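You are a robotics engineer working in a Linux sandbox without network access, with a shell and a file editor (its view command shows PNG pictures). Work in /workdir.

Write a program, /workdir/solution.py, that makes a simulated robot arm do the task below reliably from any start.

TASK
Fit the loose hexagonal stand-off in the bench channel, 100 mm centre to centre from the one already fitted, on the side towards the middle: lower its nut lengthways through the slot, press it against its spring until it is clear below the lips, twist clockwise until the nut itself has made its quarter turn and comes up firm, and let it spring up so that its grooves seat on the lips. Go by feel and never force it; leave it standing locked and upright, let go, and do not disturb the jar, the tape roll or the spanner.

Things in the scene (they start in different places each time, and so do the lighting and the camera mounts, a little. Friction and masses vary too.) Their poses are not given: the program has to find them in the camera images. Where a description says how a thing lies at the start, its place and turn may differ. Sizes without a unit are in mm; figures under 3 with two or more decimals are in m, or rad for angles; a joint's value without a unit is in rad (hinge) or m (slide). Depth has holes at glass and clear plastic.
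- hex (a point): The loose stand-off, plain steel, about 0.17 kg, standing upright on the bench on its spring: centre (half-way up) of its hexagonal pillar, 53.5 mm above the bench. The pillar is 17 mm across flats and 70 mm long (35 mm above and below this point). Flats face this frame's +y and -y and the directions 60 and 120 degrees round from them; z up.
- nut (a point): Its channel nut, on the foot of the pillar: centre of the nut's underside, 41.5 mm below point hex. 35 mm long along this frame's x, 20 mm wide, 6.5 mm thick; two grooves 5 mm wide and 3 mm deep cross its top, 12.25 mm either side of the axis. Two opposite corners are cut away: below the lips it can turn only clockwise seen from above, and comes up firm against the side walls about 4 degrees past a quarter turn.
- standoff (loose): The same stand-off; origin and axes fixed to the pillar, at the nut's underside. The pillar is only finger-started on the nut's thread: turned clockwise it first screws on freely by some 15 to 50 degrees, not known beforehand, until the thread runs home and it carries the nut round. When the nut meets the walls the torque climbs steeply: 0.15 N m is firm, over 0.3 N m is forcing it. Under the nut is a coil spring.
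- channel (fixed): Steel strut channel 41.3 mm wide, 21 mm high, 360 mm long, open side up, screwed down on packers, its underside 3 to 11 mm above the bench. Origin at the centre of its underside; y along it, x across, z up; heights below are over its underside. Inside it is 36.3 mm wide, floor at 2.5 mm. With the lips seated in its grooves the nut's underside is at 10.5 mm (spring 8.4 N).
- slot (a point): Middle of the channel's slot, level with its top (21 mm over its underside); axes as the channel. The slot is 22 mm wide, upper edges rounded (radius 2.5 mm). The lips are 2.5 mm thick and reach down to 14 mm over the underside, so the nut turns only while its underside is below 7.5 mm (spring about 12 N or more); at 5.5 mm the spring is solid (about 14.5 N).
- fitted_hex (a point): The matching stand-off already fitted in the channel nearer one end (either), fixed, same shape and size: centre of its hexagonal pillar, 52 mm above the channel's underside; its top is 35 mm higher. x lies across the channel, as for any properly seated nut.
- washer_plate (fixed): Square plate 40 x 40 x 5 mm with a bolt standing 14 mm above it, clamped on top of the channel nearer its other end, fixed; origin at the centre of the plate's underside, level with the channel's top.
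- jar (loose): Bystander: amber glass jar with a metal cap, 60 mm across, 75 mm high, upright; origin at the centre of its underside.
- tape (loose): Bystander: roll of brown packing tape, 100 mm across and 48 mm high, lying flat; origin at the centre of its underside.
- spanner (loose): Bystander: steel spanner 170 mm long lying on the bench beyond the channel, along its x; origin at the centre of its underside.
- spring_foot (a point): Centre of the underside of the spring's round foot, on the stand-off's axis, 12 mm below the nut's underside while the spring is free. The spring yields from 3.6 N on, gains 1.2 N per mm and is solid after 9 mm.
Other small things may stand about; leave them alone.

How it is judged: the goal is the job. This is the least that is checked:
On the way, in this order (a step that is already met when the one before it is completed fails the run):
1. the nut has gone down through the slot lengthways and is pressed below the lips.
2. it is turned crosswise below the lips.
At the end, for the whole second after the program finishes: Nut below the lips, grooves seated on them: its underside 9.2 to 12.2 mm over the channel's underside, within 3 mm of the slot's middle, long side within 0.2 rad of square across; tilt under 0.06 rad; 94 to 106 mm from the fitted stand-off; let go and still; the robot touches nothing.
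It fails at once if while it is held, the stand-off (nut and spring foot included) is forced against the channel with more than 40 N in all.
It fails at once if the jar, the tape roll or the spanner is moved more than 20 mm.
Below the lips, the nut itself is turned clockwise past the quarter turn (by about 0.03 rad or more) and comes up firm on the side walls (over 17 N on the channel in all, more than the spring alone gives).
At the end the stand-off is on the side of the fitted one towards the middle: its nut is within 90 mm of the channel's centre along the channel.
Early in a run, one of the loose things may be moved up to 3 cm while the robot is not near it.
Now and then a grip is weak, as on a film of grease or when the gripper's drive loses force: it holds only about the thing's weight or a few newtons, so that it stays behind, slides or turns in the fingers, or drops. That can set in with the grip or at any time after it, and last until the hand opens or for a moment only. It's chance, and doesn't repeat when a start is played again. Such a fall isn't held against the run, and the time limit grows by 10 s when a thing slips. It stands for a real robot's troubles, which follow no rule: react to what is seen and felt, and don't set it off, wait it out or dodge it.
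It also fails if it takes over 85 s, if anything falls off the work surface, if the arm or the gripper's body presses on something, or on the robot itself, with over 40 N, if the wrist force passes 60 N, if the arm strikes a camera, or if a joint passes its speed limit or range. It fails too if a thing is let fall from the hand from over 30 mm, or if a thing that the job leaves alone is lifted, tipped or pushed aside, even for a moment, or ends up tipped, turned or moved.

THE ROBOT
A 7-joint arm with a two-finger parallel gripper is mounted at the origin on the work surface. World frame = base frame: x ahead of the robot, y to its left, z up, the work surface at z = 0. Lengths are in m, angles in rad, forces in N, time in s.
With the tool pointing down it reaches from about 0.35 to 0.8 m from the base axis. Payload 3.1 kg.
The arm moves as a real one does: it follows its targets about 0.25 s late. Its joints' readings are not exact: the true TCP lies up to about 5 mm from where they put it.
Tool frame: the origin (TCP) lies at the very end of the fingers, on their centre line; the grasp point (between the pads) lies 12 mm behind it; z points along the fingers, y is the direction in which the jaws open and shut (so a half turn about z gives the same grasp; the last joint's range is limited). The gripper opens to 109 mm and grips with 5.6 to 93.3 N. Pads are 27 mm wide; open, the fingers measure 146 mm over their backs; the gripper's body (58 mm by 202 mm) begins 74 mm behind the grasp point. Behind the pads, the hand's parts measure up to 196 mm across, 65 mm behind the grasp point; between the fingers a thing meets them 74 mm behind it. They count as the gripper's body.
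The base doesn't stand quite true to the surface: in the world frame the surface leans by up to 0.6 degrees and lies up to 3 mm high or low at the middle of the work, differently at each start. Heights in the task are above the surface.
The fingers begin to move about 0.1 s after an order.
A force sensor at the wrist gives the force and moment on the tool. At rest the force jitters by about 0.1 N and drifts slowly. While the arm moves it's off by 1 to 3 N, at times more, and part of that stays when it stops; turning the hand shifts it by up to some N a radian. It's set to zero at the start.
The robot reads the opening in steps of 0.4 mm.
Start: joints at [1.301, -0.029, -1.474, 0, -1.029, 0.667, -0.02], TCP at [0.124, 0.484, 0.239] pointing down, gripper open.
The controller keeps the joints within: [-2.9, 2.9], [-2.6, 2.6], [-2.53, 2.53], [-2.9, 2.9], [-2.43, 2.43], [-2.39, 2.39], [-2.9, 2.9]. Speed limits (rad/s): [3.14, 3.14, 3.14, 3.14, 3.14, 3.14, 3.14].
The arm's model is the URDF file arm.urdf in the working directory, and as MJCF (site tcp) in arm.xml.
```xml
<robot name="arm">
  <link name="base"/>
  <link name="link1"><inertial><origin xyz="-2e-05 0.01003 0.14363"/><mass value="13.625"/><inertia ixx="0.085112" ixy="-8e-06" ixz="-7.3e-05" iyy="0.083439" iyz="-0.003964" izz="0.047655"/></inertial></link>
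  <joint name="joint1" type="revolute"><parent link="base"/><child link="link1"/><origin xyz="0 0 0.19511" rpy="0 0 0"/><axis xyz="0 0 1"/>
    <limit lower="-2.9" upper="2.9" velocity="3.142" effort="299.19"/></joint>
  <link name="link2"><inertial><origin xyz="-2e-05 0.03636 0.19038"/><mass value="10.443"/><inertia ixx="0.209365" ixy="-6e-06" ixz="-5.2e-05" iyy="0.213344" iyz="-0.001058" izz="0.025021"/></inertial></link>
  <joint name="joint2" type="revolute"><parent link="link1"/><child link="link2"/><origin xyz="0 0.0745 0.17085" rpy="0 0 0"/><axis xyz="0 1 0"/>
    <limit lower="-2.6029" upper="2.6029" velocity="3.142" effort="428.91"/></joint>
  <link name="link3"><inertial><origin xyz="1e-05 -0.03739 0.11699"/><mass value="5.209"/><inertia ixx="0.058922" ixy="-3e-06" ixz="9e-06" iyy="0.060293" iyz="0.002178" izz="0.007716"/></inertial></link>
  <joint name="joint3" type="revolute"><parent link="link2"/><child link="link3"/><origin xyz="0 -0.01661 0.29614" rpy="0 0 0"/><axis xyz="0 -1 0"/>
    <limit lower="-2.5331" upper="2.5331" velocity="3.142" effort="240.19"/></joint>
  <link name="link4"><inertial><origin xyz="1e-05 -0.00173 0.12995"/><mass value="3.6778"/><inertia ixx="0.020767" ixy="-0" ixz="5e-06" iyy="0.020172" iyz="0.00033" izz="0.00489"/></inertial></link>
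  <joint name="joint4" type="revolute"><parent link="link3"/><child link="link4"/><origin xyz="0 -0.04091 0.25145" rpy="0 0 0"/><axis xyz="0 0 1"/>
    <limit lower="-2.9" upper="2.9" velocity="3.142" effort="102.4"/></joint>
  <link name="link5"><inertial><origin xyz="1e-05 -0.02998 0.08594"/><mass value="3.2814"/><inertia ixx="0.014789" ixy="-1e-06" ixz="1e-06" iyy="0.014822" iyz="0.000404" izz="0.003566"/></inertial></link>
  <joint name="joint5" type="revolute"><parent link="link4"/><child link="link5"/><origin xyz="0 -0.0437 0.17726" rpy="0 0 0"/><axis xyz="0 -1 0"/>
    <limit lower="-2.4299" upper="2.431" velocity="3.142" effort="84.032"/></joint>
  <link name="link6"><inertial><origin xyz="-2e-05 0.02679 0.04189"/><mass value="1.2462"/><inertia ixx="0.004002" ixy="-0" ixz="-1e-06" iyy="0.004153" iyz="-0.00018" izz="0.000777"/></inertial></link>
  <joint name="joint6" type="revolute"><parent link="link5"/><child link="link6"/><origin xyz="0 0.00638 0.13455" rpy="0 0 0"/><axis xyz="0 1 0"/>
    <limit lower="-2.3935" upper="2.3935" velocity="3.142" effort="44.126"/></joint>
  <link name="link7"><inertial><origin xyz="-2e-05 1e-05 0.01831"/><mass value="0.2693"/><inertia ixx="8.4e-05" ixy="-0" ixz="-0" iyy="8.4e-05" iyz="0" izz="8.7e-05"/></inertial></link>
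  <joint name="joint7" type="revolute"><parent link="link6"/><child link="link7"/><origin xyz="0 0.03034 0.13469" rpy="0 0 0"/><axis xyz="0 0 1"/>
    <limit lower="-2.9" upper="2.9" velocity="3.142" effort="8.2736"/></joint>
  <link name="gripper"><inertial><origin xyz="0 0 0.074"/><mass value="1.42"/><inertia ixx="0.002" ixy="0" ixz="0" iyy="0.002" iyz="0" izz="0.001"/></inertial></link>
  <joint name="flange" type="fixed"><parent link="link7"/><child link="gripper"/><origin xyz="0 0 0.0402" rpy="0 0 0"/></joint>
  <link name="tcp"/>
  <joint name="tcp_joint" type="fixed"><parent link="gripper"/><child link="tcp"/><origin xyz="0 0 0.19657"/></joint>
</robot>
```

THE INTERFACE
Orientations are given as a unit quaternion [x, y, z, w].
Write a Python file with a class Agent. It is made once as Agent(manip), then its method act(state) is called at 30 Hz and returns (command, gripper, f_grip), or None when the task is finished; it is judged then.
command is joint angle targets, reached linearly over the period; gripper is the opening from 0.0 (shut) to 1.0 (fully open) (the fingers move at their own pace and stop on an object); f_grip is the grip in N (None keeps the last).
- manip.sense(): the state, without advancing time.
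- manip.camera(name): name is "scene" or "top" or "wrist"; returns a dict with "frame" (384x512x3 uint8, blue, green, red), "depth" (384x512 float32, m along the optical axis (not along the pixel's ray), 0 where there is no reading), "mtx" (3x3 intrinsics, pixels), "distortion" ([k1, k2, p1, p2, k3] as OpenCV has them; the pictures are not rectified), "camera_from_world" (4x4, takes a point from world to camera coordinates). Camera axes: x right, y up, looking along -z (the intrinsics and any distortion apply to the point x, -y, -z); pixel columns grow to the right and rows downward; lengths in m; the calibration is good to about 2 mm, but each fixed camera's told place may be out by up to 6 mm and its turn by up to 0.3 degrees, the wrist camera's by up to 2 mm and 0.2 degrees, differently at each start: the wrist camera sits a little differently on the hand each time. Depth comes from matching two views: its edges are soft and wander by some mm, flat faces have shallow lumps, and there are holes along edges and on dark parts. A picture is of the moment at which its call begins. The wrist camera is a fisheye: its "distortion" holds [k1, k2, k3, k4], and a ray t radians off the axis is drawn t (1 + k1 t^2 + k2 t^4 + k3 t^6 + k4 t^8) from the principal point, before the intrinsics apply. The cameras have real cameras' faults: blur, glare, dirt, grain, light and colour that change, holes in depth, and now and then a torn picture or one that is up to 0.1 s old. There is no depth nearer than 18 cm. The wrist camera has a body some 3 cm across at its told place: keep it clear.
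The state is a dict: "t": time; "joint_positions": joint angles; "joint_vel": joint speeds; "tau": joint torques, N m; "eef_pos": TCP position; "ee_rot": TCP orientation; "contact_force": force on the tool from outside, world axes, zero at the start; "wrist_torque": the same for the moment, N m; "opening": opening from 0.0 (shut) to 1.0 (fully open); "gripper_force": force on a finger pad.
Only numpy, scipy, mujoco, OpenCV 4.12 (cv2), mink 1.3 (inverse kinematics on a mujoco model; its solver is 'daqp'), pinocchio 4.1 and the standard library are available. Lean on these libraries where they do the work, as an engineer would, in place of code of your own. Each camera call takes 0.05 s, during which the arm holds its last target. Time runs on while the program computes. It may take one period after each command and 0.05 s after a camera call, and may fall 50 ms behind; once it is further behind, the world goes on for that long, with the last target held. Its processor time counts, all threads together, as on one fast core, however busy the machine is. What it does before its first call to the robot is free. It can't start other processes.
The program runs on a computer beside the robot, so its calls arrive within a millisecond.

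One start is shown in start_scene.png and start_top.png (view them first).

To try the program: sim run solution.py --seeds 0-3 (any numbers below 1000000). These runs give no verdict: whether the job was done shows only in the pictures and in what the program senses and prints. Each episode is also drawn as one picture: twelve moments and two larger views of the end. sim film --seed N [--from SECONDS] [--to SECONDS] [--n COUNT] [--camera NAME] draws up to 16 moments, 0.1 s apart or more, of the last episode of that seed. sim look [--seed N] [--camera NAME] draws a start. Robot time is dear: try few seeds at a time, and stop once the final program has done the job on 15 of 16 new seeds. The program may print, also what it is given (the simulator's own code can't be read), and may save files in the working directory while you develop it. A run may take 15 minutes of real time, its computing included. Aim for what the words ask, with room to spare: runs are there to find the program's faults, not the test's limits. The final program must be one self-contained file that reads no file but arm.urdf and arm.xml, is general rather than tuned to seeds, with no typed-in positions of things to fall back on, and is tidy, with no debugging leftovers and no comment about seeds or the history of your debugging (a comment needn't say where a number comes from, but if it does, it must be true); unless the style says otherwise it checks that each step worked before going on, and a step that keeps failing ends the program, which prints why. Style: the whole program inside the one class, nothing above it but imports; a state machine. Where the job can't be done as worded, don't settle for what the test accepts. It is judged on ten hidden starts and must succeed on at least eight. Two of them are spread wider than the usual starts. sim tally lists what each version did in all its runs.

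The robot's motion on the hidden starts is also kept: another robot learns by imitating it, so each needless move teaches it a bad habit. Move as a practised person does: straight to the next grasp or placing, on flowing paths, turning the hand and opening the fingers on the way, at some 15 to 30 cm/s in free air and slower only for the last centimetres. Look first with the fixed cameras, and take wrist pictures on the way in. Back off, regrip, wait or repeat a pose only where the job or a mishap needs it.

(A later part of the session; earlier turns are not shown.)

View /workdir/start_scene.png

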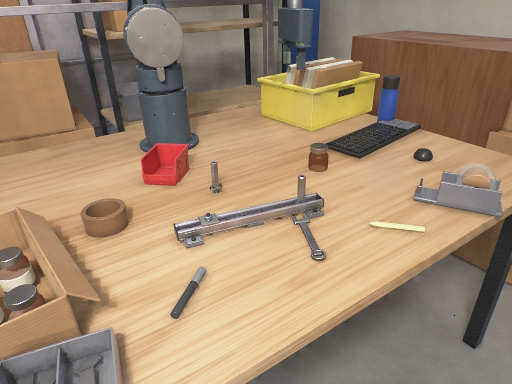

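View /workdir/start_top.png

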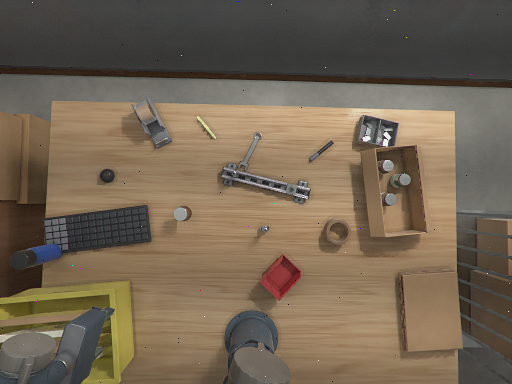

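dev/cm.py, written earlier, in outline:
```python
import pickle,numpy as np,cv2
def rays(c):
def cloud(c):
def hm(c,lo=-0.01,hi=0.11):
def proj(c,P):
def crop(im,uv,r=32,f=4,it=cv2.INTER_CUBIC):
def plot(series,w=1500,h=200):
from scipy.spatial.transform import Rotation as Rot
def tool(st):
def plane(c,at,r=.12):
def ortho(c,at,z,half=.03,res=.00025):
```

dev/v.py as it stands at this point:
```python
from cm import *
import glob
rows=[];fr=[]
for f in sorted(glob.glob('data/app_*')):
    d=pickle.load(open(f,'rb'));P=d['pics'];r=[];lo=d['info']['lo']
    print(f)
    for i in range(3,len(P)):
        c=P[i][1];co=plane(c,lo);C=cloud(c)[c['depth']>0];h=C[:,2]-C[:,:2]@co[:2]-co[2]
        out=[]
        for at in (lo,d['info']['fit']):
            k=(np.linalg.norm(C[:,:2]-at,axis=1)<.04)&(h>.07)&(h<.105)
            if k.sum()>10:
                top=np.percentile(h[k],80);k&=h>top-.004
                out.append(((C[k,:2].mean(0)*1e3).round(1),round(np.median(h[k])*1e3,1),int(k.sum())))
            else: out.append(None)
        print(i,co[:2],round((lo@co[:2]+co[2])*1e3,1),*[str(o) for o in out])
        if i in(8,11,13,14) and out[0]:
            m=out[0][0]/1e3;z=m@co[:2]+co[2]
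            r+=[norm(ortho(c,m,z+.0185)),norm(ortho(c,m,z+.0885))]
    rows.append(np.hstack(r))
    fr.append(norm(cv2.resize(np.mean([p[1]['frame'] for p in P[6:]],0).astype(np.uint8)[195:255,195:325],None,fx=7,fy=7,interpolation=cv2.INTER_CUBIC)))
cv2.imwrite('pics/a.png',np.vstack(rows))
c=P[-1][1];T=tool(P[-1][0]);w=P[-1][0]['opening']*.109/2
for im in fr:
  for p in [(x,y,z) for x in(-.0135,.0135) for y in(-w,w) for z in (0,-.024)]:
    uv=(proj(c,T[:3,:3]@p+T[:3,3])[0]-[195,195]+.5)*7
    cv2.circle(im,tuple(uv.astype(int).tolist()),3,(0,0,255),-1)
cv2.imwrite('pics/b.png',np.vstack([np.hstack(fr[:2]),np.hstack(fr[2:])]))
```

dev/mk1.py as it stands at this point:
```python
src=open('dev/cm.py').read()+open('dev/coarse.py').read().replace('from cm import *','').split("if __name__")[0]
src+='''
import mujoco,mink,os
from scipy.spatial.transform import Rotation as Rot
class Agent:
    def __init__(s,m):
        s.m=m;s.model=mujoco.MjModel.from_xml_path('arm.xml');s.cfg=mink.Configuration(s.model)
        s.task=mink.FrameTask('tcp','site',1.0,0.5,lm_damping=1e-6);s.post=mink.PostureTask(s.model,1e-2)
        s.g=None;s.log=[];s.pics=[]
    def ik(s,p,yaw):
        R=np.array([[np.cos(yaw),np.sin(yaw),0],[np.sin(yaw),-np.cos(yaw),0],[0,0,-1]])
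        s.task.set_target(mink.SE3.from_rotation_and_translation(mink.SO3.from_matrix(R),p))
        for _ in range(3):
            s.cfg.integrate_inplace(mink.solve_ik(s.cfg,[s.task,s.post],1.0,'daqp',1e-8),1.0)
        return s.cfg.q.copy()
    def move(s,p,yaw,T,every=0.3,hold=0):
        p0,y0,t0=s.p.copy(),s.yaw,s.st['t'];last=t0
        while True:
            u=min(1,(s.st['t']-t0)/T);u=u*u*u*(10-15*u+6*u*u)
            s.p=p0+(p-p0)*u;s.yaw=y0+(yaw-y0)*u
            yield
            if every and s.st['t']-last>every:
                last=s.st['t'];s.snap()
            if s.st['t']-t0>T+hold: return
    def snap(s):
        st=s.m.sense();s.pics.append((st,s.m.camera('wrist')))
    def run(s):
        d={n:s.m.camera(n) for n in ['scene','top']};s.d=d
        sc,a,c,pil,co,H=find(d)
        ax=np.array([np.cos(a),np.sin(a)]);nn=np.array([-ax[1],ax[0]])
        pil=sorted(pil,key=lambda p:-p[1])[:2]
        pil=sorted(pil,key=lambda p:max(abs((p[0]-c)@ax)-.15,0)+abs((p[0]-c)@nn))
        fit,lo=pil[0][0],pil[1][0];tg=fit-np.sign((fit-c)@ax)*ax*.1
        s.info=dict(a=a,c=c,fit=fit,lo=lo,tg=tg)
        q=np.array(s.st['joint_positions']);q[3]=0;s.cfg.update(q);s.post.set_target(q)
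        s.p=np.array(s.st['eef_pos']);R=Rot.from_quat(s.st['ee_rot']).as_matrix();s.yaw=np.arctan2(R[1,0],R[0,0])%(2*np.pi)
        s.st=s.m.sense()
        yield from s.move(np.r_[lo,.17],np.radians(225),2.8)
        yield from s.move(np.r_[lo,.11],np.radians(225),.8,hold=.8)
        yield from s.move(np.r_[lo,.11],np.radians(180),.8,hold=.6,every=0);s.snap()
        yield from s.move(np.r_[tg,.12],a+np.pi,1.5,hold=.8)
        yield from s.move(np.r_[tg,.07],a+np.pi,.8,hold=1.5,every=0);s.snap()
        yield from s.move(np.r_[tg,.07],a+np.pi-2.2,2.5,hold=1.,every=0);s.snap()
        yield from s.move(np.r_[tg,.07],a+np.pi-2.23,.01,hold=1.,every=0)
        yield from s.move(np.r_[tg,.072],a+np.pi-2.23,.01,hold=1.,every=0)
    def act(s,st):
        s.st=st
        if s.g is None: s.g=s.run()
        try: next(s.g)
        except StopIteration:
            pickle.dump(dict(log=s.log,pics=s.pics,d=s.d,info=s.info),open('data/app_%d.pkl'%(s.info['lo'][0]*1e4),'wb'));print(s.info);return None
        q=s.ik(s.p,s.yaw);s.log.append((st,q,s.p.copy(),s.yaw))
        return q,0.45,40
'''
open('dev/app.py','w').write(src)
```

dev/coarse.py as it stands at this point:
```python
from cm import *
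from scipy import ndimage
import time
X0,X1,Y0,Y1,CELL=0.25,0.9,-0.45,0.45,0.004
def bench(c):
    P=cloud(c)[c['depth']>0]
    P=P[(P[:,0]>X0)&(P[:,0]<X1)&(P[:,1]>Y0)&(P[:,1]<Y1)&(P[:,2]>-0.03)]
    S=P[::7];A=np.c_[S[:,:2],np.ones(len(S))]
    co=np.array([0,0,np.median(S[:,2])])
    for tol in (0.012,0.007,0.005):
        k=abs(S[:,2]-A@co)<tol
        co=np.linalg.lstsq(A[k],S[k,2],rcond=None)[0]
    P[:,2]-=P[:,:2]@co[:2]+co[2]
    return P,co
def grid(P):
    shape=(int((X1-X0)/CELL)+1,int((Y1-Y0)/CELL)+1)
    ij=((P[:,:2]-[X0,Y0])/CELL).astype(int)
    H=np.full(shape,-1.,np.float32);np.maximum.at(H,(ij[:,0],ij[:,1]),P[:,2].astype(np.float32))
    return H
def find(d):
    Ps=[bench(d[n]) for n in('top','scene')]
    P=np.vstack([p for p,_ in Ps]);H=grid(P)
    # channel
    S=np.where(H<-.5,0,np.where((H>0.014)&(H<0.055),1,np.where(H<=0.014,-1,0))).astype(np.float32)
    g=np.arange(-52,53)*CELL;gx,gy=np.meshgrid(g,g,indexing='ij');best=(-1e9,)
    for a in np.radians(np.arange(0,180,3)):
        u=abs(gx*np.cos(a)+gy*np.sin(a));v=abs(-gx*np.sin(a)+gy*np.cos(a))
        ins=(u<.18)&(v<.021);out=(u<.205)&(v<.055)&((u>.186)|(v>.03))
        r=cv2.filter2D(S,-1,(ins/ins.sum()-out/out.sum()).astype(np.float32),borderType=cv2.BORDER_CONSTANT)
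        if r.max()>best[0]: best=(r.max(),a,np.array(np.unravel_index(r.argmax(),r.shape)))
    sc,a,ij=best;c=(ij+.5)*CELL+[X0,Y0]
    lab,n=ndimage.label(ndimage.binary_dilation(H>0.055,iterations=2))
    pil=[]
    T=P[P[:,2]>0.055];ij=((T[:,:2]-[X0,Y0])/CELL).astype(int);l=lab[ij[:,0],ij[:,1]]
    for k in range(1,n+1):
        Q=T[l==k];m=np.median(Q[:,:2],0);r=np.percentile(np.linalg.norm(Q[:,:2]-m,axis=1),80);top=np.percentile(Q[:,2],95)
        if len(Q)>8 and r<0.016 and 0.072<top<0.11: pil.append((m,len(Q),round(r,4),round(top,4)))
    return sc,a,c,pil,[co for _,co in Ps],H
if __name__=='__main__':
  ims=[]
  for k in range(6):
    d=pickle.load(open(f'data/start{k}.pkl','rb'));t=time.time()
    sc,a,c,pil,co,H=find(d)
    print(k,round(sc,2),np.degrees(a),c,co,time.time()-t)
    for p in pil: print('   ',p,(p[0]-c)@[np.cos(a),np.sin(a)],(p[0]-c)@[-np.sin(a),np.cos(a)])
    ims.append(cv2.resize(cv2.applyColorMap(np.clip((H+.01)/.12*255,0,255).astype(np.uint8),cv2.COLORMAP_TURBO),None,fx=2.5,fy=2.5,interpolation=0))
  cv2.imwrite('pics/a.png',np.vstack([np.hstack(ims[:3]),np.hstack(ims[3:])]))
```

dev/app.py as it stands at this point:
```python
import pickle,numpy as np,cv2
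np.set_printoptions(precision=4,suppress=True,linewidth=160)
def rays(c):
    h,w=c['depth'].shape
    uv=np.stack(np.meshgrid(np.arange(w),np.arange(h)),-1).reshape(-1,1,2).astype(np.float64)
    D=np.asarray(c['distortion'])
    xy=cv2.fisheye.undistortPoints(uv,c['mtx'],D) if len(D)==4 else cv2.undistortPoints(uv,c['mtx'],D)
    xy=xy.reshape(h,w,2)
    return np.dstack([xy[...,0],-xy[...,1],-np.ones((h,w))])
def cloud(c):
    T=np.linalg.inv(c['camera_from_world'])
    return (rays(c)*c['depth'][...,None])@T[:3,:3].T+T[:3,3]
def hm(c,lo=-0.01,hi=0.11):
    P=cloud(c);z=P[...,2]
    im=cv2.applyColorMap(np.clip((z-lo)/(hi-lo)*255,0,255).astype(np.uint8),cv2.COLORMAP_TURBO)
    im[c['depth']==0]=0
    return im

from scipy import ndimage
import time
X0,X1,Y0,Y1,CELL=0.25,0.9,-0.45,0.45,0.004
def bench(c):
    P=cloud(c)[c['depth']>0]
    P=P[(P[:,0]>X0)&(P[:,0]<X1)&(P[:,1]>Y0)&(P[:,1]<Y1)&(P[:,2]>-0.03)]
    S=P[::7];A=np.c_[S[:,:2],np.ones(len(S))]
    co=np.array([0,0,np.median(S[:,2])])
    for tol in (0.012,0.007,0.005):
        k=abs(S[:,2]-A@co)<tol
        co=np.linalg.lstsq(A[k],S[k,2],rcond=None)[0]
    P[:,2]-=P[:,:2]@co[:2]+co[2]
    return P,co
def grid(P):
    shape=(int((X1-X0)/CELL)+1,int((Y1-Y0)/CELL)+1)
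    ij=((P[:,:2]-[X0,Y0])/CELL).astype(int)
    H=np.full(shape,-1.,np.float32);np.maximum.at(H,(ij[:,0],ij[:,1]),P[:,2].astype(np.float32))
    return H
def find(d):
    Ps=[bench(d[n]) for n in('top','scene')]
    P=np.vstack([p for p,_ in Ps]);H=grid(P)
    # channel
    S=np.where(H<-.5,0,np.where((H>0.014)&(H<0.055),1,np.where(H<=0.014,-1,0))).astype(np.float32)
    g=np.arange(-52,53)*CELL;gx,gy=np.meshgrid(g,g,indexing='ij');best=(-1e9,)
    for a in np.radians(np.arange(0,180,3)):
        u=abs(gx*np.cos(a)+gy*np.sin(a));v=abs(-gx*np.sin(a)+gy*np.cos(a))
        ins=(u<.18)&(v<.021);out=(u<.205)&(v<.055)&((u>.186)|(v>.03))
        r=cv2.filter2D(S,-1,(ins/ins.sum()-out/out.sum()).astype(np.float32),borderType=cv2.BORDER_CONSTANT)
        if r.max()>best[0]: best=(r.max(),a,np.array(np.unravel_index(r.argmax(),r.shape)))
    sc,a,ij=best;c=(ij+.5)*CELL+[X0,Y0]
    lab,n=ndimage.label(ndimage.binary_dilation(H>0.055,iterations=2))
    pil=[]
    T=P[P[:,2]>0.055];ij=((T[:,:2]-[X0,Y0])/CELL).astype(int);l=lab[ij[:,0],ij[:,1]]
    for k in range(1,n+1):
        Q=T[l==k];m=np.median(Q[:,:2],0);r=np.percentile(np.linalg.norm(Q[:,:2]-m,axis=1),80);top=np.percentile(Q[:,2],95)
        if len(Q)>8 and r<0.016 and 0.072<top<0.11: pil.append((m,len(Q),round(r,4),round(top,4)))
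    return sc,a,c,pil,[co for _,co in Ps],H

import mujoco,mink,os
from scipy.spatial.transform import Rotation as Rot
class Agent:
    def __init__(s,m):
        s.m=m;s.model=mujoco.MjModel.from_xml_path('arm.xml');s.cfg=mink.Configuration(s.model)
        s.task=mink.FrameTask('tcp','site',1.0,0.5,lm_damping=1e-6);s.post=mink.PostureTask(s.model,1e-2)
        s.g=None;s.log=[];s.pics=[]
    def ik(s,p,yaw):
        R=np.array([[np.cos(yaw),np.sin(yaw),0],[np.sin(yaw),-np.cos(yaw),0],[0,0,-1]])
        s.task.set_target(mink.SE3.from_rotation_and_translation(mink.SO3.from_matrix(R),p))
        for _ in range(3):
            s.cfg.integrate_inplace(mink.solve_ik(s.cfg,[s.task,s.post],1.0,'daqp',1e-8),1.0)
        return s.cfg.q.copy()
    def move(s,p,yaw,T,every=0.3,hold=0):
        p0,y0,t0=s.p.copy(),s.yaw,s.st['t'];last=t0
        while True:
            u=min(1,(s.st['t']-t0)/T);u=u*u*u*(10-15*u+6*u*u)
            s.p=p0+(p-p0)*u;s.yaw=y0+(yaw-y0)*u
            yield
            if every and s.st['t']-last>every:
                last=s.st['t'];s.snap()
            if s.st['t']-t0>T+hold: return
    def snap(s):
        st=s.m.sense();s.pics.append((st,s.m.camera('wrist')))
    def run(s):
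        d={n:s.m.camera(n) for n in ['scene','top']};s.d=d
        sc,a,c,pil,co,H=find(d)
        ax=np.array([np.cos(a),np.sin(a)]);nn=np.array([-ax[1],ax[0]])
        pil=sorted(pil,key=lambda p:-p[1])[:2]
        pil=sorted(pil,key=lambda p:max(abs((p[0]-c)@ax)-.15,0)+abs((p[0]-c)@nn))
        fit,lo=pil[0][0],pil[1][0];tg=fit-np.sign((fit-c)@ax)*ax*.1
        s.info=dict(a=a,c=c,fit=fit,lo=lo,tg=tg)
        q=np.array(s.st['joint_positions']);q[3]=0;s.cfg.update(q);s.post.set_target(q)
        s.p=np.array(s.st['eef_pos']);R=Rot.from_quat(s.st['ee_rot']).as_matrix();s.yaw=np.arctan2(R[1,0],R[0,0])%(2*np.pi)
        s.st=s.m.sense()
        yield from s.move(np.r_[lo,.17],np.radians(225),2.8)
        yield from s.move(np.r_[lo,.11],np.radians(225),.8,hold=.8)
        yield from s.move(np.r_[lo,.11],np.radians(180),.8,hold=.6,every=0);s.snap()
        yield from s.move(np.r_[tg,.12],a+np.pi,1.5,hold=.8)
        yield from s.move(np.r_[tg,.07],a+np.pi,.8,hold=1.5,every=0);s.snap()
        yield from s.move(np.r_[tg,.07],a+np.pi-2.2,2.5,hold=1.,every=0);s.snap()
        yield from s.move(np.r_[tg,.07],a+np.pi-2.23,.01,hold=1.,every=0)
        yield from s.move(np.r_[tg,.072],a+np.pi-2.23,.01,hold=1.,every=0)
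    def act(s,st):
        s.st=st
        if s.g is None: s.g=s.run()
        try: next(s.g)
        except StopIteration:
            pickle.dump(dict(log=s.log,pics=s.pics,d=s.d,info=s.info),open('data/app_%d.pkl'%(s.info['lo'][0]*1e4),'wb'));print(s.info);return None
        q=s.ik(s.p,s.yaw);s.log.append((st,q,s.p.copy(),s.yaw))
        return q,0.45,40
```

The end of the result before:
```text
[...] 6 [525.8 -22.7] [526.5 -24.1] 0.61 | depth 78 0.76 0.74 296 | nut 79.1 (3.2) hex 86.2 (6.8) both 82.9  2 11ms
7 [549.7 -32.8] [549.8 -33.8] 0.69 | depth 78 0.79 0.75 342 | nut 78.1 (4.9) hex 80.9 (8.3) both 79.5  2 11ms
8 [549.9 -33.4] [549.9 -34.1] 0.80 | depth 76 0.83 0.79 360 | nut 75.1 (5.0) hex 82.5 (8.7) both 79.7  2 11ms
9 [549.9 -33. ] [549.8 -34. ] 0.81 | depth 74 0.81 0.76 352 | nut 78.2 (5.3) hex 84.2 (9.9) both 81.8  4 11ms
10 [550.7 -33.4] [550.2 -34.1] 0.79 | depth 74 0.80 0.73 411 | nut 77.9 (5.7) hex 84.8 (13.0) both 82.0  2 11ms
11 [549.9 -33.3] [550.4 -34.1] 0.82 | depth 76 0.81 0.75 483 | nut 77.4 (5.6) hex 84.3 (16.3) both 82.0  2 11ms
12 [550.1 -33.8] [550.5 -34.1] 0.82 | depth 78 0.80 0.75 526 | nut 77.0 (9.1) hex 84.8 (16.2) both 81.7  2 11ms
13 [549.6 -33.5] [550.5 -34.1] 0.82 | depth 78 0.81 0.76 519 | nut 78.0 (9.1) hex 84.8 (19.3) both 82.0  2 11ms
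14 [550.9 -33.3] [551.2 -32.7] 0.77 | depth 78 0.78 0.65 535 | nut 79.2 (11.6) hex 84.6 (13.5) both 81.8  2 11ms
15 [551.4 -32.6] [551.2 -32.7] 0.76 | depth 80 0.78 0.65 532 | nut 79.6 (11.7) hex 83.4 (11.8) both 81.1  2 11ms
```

```bash
cd /workdir; cat > dev/mk2.py <<'E'
src=open('dev/cm.py').read()+open('dev/coarse.py').read().replace('from cm import *','').split("if __name__")[0]+open('dev/fine.py').read().replace('from cm import *','').split("if __name__")[0]
a=open('dev/app.py').read();a=a[a.index('import mujoco,mink'):]
i=a.index("        yield from s.move(np.r_[lo,.17]");j=a.index("    def act")
a=a[:i]+'''        s.op=.45
        yield from s.move(np.r_[lo,.13],np.radians(200),3.2,every=0,hold=.7)
        s.snap();c=prep(dict(s.pics[-1][1]));co=plane(c,lo)
        C=c['P'][c['depth']>0];h=C[:,2]-C[:,:2]@co[:2]-co[2]
        k=(np.linalg.norm(C[:,:2]-lo,axis=1)<.045)&(h>.084)&(h<.092)
        m=C[k,:2].mean(0);top=np.r_[m,m@co[:2]+co[2]+.0885]
        b,_=bore(c,top);base=b-.0765*np.r_[-co[:2],1]
        y=nut_depth(c,base)[0];th=y+np.radians(np.arange(-16,17,2));y=peak(th,edge(c,base,NUT,th))
        th=y+np.radians(np.arange(-30,30,2));hx=th[edge(c,base,HEX,th,False).argmax()];th=hx+np.radians(np.arange(-16,17,2));hx=peak(th,edge(c,base,HEX,th,False))
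        print('nut',np.degrees(y),'hex',np.degrees(hx),b)
        g=np.radians(200)+(hx-np.radians(200)+np.pi/2)%np.pi-np.pi/2
        G=b-[0,0,.036]
        yield from s.move(b+[0,0,.02],g,.8,every=0)
        yield from s.move(G,g,.8,every=0,hold=.5);s.snap()
        for yaw in (g,g-np.pi/6):
            yield from s.move(G,yaw,.6,every=0,hold=.4)
            s.op=0
            yield from s.move(G,yaw,1.2,every=0);s.snap();print('opening',s.st['opening']*109,s.st['gripper_force'],s.st['contact_force'],s.st['wrist_torque'])
            if yaw==g:
                s.op=.45
                yield from s.move(G,yaw,.6,every=0)
        yield from s.move(G+[0,0,.01],yaw,.6,every=0,hold=.6);s.snap()
        while s.st['contact_force'][2]<22 and s.p[2]>G[2]-.02:
            s.p=s.p-[0,0,.006/30];yield
        yield from s.move(s.p,yaw,1,every=0)
        yield from s.move(s.p,yaw-1.4,2,every=0,hold=.4);s.snap()
        while s.p[2]<G[2]:
            s.p=s.p+[0,0,.006/30];yield
        yield from s.move(s.p,s.yaw,.5,every=0)
'''+a[j:].replace('0.45,40','s.op,40').replace("data/app_","data/grip_")
open('dev/grip.py','w').write(src+a)
E
python dev/mk2.py; sim run dev/grip.py --seeds 2-3
```

```text
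seed 2: ran (26.41 s, 0.14 s of it while the program computed)
  peaks (forces smoothed over 0.04 s; joint_speed as a share of its limit): {'wrist_N': 2.29, 'joint_speed': 0.45}
  printed:
    nut 166.9662234099533 hex 158.43722955426983 [0.4542 0.0183 0.0896]
    opening 16.490510148107514 39.951281275134534 [-0.3015 -0.1378  0.0841] [ 0.0032 -0.021   0.0116]
    opening 18.453666118120314 23.8068026304245 [-0.2145  0.1546 -0.2576] [ 0.1231 -0.0915  0.0113]
    {'a': np.float64(1.3089969389957472), 'c': array([ 0.648, -0.016]), 'fit': array([0.6758, 0.0871]), 'lo': array([0.4463, 0.0068]), 'tg': array([ 0.6499, -0.0095])}
seed 3: ran (24.31 s, 0.14 s of it while the program computed)
  peaks (forces smoothed over 0.04 s; joint_speed as a share of its limit): {'wrist_N': 29.51, 'joint_speed': 0.42}
  printed:
    nut 70.25310084701567 hex 59.20868785143344 [ 0.5411 -0.0116  0.0892]
    opening 16.490510148107514 39.88573740469292 [-0.0033 -0.3044 -0.3788] [-0.039  -0.0037 -0.0129]
    opening 18.061034924117752 39.99229095876217 [-0.22   -0.2474 -0.6508] [0.0103 0.0275 0.0215]
    {'a': np.float64(1.6231562043547265), 'c': array([0.692, 0.076]), 'fit': array([0.685 , 0.1743]), 'lo': array([ 0.5273, -0.0136]), 'tg': array([0.6902, 0.0744])}
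seed 2 drawn, picture: /workdir/pics/film_12_2.png
seed 3 drawn, picture: /workdir/pics/film_12_3.png
2 run
```

```bash
cd /workdir; cat > dev/v.py <<'E'
from cm import *
import glob
rows=[];pl=[]
for f in sorted(glob.glob('data/grip_*')):
    d=pickle.load(open(f,'rb'));P=d['pics']
    rows.append(np.hstack([norm(cv2.resize(c['frame'][170:250,220:300],None,fx=4,fy=4,interpolation=cv2.INTER_CUBIC)) for s,c in P]))
    L=d['log'][170:];t=np.array([l[0]['t'] for l in L]);g=lambda k:np.array([l[0][k] for l in L])
    p=np.array([l[2] for l in L])
    pl.append(plot([('z',t,np.c_[g('eef_pos')[:,2],p[:,2]]*1e3),('F',t,g('contact_force')),('M',t,g('wrist_torque')),('open, gf',t,np.c_[np.minimum(g('opening')*109,45),g('gripper_force')])],h=180))
cv2.imwrite('pics/a.png',np.vstack(rows));cv2.imwrite('pics/b.png',np.vstack(pl))
for l in L:
    if 13.9<l[0]['t']<18.5: print('%.2f'%l[0]['t'],((l[0]['eef_pos']-l[2])*1e3).round(2),(l[0]['eef_pos'][2]*1e3).round(2),l[0]['contact_force'].round(1))
E
python dev/v.py
```

View /workdir/pics/a.png

View /workdir/pics/b.png

```text
13.93 [0.   0.42 1.74] 57.29 [ 0.  -0.2 -2.1]
13.96 [-0.02  0.4   1.72] 57.07 [-0.2 -0.2 -1.7]
13.99 [-0.04  0.42  1.71] 56.87 [-0.2 -0.4 -1.7]
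14.03 [-0.01  0.4   1.71] 56.66 [-0.4 -0.3 -1.7]
14.06 [-0.02  0.4   1.72] 56.47 [-0.6 -0.3 -1.6]
14.09 [-0.03  0.43  1.72] 56.28 [-0.5 -0.2 -1.8]
14.12 [-0.02  0.39  1.72] 56.07 [-0.3 -0.1 -1.8]
14.16 [0.01 0.45 1.72] 55.88 [-0.3 -0.2 -1.7]
14.19 [-0.03  0.4   1.69] 55.65 [-0.1 -0.3 -1.9]
14.22 [-0.04  0.41  1.71] 55.47 [ 0.1 -0.5 -1.8]
14.26 [-0.    0.41  1.72] 55.27 [-0.2 -0.2 -1.9]
14.29 [0.02 0.43 1.75] 55.1 [ 0.1 -0.2 -2. ]
14.32 [-0.03  0.44  1.69] 54.85 [-0.1 -0.3 -2. ]
14.36 [-0.01  0.44  1.71] 54.66 [-0.1 -0.3 -1.8]
14.39 [-0.    0.42  1.72] 54.48 [-0.2 -0.4 -1.8]
14.43 [0.04 0.42 1.73] 54.29 [ 0.2 -0.2 -1.9]
14.46 [-0.01  0.41  1.7 ] 54.06 [-0.  -0.2 -1.9]
14.49 [0.   0.41 1.72] 53.88 [ 0.2 -0.2 -1.9]
14.53 [0.01 0.41 1.71] 53.67 [ 0.1 -0.1 -2.1]
14.56 [-0.02  0.4   1.72] 53.47 [-0.  -0.4 -2.1]
14.59 [0.02 0.41 1.73] 53.28 [-0.1 -0.4 -1.8]
14.62 [0.05 0.43 1.84] 53.2 [-0.4 -0.4  1.2]
14.66 [0.17 0.39 2.07] 53.22 [-0.6 -0.3  0. ]
14.69 [0.22 0.42 2.19] 53.15 [-0.9 -0.3  1.8]
14.72 [0.23 0.43 2.28] 53.04 [-1.  -0.2  2.1]
14.76 [0.27 0.4  2.32] 52.88 [-1.   0.   2.2]
14.79 [0.3  0.42 2.32] 52.68 [-1.  -0.1  2.4]
14.82 [0.24 0.41 2.25] 52.4 [-1.  -0.2  2.8]
14.86 [0.27 0.39 2.23] 52.18 [-0.9 -0.7  3.1]
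14.89 [0.25 0.43 2.21] 51.96 [-1.1 -0.2  3.3]
14.93 [0.29 0.4  2.16] 51.72 [-1.1 -0.4  3.5]
14.96 [0.29 0.42 2.15] 51.51 [-0.9  0.   3.7]
14.99 [0.33 0.43 2.15] 51.31 [-1.  -0.3  3.9]
15.03 [0.31 0.41 2.15] 51.11 [-1.2 -0.4  4. ]
15.06 [0.29 0.42 2.12] 50.88 [-1.2 -0.5  4.5]
15.09 [0.3 0.4 2.1] 50.66 [-1.  -0.4  4.7]
15.12 [0.33 0.39 2.13] 50.49 [-0.9 -0.5  5.1]
15.16 [0.33 0.41 2.11] 50.27 [-0.9 -0.3  5.7]
15.19 [0.37 0.4  2.14] 50.09 [-0.7 -0.3  5.6]
15.22 [0.33 0.41 2.09] 49.84 [-1.3 -0.4  5.8]
15.26 [0.34 0.45 2.14] 49.7 [-1.3 -0.3  5.9]
15.29 [0.35 0.39 2.18] 49.53 [-1.2 -0.5  6.3]
15.32 [0.36 0.43 2.22] 49.37 [-1.3 -0.2  6.5]
15.36 [0.38 0.38 2.25] 49.21 [-1.2 -0.2  6.7]
15.39 [0.36 0.42 2.25] 49.0 [-1.  -0.   6.7]
15.43 [0.4  0.41 2.32] 48.88 [-1.1 -0.1  7. ]
15.46 [0.38 0.4  2.33] 48.69 [-1.3 -0.2  7. ]
15.49 [0.39 0.4  2.36] 48.51 [-1.3 -0.3  7.3]
15.53 [0.44 0.41 2.41] 48.37 [-1.1 -0.2  7.5]
15.56 [0.46 0.4  2.45] 48.2 [-1.1 -0.3  7.7]
15.59 [0.49 0.43 2.49] 48.04 [-1.4 -0.4  7.7]
15.62 [0.47 0.42 2.5 ] 47.86 [-1.1 -0.1  8.2]
15.66 [0.49 0.42 2.54] 47.7 [-1.1 -0.3  8.5]
15.69 [0.51 0.4  2.58] 47.54 [-1.3 -0.2  8.5]
15.72 [0.46 0.43 2.59] 47.34 [-1.4 -0.3  8.6]
15.76 [0.52 0.41 2.64] 47.2 [-1.3 -0.3  8.8]
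15.79 [0.55 0.42 2.71] 47.06 [-1.3 -0.   9. ]
15.82 [0.53 0.41 2.7 ] 46.86 [-1.4 -0.3  9.2]
15.86 [0.54 0.43 2.74] 46.69 [-1.7 -0.1  9.3]
15.89 [0.54 0.38 2.77] 46.53 [-1.4 -0.3  9.7]
15.93 [0.62 0.44 2.84] 46.39 [-1.6 -0.3  9.9]
15.96 [0.6  0.43 2.86] 46.21 [-1.6 -0.2 10. ]
15.99 [0.57 0.43 2.87] 46.02 [-1.6 -0.3 10.1]
16.02 [0.63 0.43 2.9 ] 45.86 [-2.  -0.4 10.3]
16.06 [0.64 0.44 2.94] 45.7 [-2.1 -0.2 10.5]
16.09 [0.63 0.45 2.96] 45.52 [-2.2 -0.1 10.6]
16.12 [0.59 0.44 3.  ] 45.35 [-1.9 -0.2 10.9]
16.16 [0.65 0.43 3.04] 45.19 [-2.   0.1 11.1]
16.19 [0.66 0.42 3.07] 45.02 [-2.  -0.2 11.5]
16.23 [0.68 0.44 3.11] 44.87 [-1.9 -0.2 11.9]
16.26 [0.68 0.43 3.11] 44.67 [-2.  -0.1 12.3]
16.29 [0.7  0.44 3.15] 44.51 [-2.2 -0.1 12.4]
16.32 [0.65 0.42 3.16] 44.32 [-2.4 -0.  12.3]
16.36 [0.72 0.43 3.23] 44.18 [-2.3 -0.2 12.6]
16.39 [0.72 0.47 3.25] 44.0 [-2.5 -0.2 12.9]
16.43 [0.73 0.42 3.38] 43.94 [-3.  -0.  15.2]
16.46 [0.86 0.42 3.58] 43.94 [-2.8  0.2 15.1]
16.49 [0.87 0.44 3.76] 43.92 [-3.1  0.2 17.3]
16.52 [0.97 0.49 3.96] 43.91 [-3.2  0.2 17.5]
16.56 [0.99 0.46 4.1 ] 43.86 [-3.6  0.3 19.1]
16.59 [1.04 0.48 4.29] 43.85 [-3.8  0.5 20.1]
16.62 [1.15 0.47 4.48] 43.84 [-3.9  0.5 21.2]
16.66 [1.17 0.5  4.46] 43.81 [-4.1  0.6 22.2]
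16.69 [1.26 0.48 4.45] 43.81 [-4.4  0.5 23.1]
16.73 [1.26 0.5  4.4 ] 43.76 [-4.5  0.6 24.4]
16.76 [1.33 0.55 4.36] 43.72 [-4.5  0.7 25.3]
16.79 [1.4  0.51 4.39] 43.74 [-4.9  0.9 26. ]
16.82 [1.41 0.53 4.34] 43.69 [-4.9  0.8 26.5]
16.86 [1.46 0.52 4.32] 43.68 [-5.2  0.9 27.1]
16.89 [1.51 0.53 4.35] 43.71 [-5.5  1.  27.4]
16.93 [1.53 0.52 4.34] 43.69 [-5.3  1.2 27.8]
16.96 [1.55 0.55 4.32] 43.67 [-5.3  1.  28.2]
16.99 [1.6  0.54 4.35] 43.71 [-5.3  1.  28.2]
17.02 [1.55 0.52 4.31] 43.66 [-5.2  1.  28.3]
17.06 [1.59 0.51 4.35] 43.7 [-5.4  1.  28.5]
17.09 [1.57 0.55 4.29] 43.64 [-5.4  1.2 28.6]
17.12 [1.61 0.55 4.32] 43.67 [-5.4  0.8 28.6]
17.16 [1.62 0.56 4.32] 43.68 [-5.4  1.1 28.7]
17.19 [1.59 0.51 4.32] 43.67 [-5.4  1.1 28.8]
17.23 [1.57 0.54 4.3 ] 43.65 [-5.5  1.1 28.8]
17.26 [1.59 0.51 4.28] 43.64 [-5.5  1.  28.9]
17.29 [1.62 0.53 4.33] 43.69 [-5.5  1.1 28.8]
17.32 [1.61 0.55 4.32] 43.67 [-5.3  1.  28.8]
17.36 [1.6  0.52 4.31] 43.67 [-5.5  1.1 28.8]
17.39 [1.66 0.55 4.35] 43.71 [-5.5  1.1 28.8]
17.43 [1.64 0.53 4.34] 43.69 [-5.6  1.  28.9]
17.46 [1.57 0.56 4.29] 43.64 [-5.5  1.1 28.9]
17.49 [1.57 0.55 4.3 ] 43.66 [-5.4  1.2 28.9]
17.52 [1.59 0.52 4.3 ] 43.66 [-5.4  1.1 28.7]
17.56 [1.63 0.55 4.33] 43.69 [-5.6  1.2 28.9]
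17.59 [1.61 0.55 4.31] 43.66 [-5.4  1.1 28.8]
17.62 [1.59 0.53 4.3 ] 43.66 [-5.6  0.9 28.8]
17.66 [1.6  0.53 4.31] 43.67 [-5.6  1.  28.9]
17.69 [1.6  0.55 4.31] 43.67 [-5.6  1.  28.9]
17.73 [1.61 0.54 4.32] 43.68 [-5.4  1.1 28.9]
17.76 [1.61 0.54 4.33] 43.69 [-5.3  1.2 28.9]
17.79 [1.59 0.54 4.29] 43.65 [-5.5  1.3 28.9]
17.82 [1.57 0.55 4.31] 43.66 [-5.5  1.2 28.6]
17.86 [1.62 0.53 4.34] 43.69 [-5.5  1.  29. ]
17.89 [1.64 0.52 4.32] 43.68 [-5.6  1.  29. ]
17.93 [1.63 0.56 4.32] 43.67 [-5.3  1.3 28.9]
17.96 [1.58 0.57 4.29] 43.65 [-5.6  1.  29.1]
17.99 [1.63 0.53 4.33] 43.69 [-5.4  1.2 28.9]
18.02 [1.58 0.52 4.3 ] 43.65 [-5.4  1.  29.1]
18.06 [1.59 0.54 4.3 ] 43.66 [-5.6  1.1 28.8]
18.09 [1.57 0.54 4.29] 43.65 [-5.7  1.2 29.1]
18.12 [1.62 0.53 4.33] 43.68 [-5.7  0.8 28.9]
18.16 [1.61 0.55 4.33] 43.69 [-5.2  0.4 29.1]
18.19 [1.66 0.5  4.34] 43.69 [-4.7  0.4 28.8]
18.23 [1.6  0.54 4.31] 43.67 [-4.8  1.1 29.1]
18.26 [1.63 0.54 4.32] 43.67 [-4.7  1.6 28.5]
18.29 [1.64 0.59 4.32] 43.67 [-4.9  1.8 29.1]
18.32 [1.66 0.55 4.32] 43.68 [-4.7  1.7 29.5]
18.36 [1.64 0.57 4.3 ] 43.66 [-5.1  1.8 28.8]
18.39 [1.66 0.56 4.33] 43.68 [-5.7  0.8 29.1]
18.43 [1.68 0.58 4.32] 43.67 [-5.8  1.4 28.6]
18.46 [1.72 0.58 4.33] 43.68 [-5.2  1.7 28.5]
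18.49 [1.71 0.57 4.32] 43.68 [-4.6  1.4 29.3]
```

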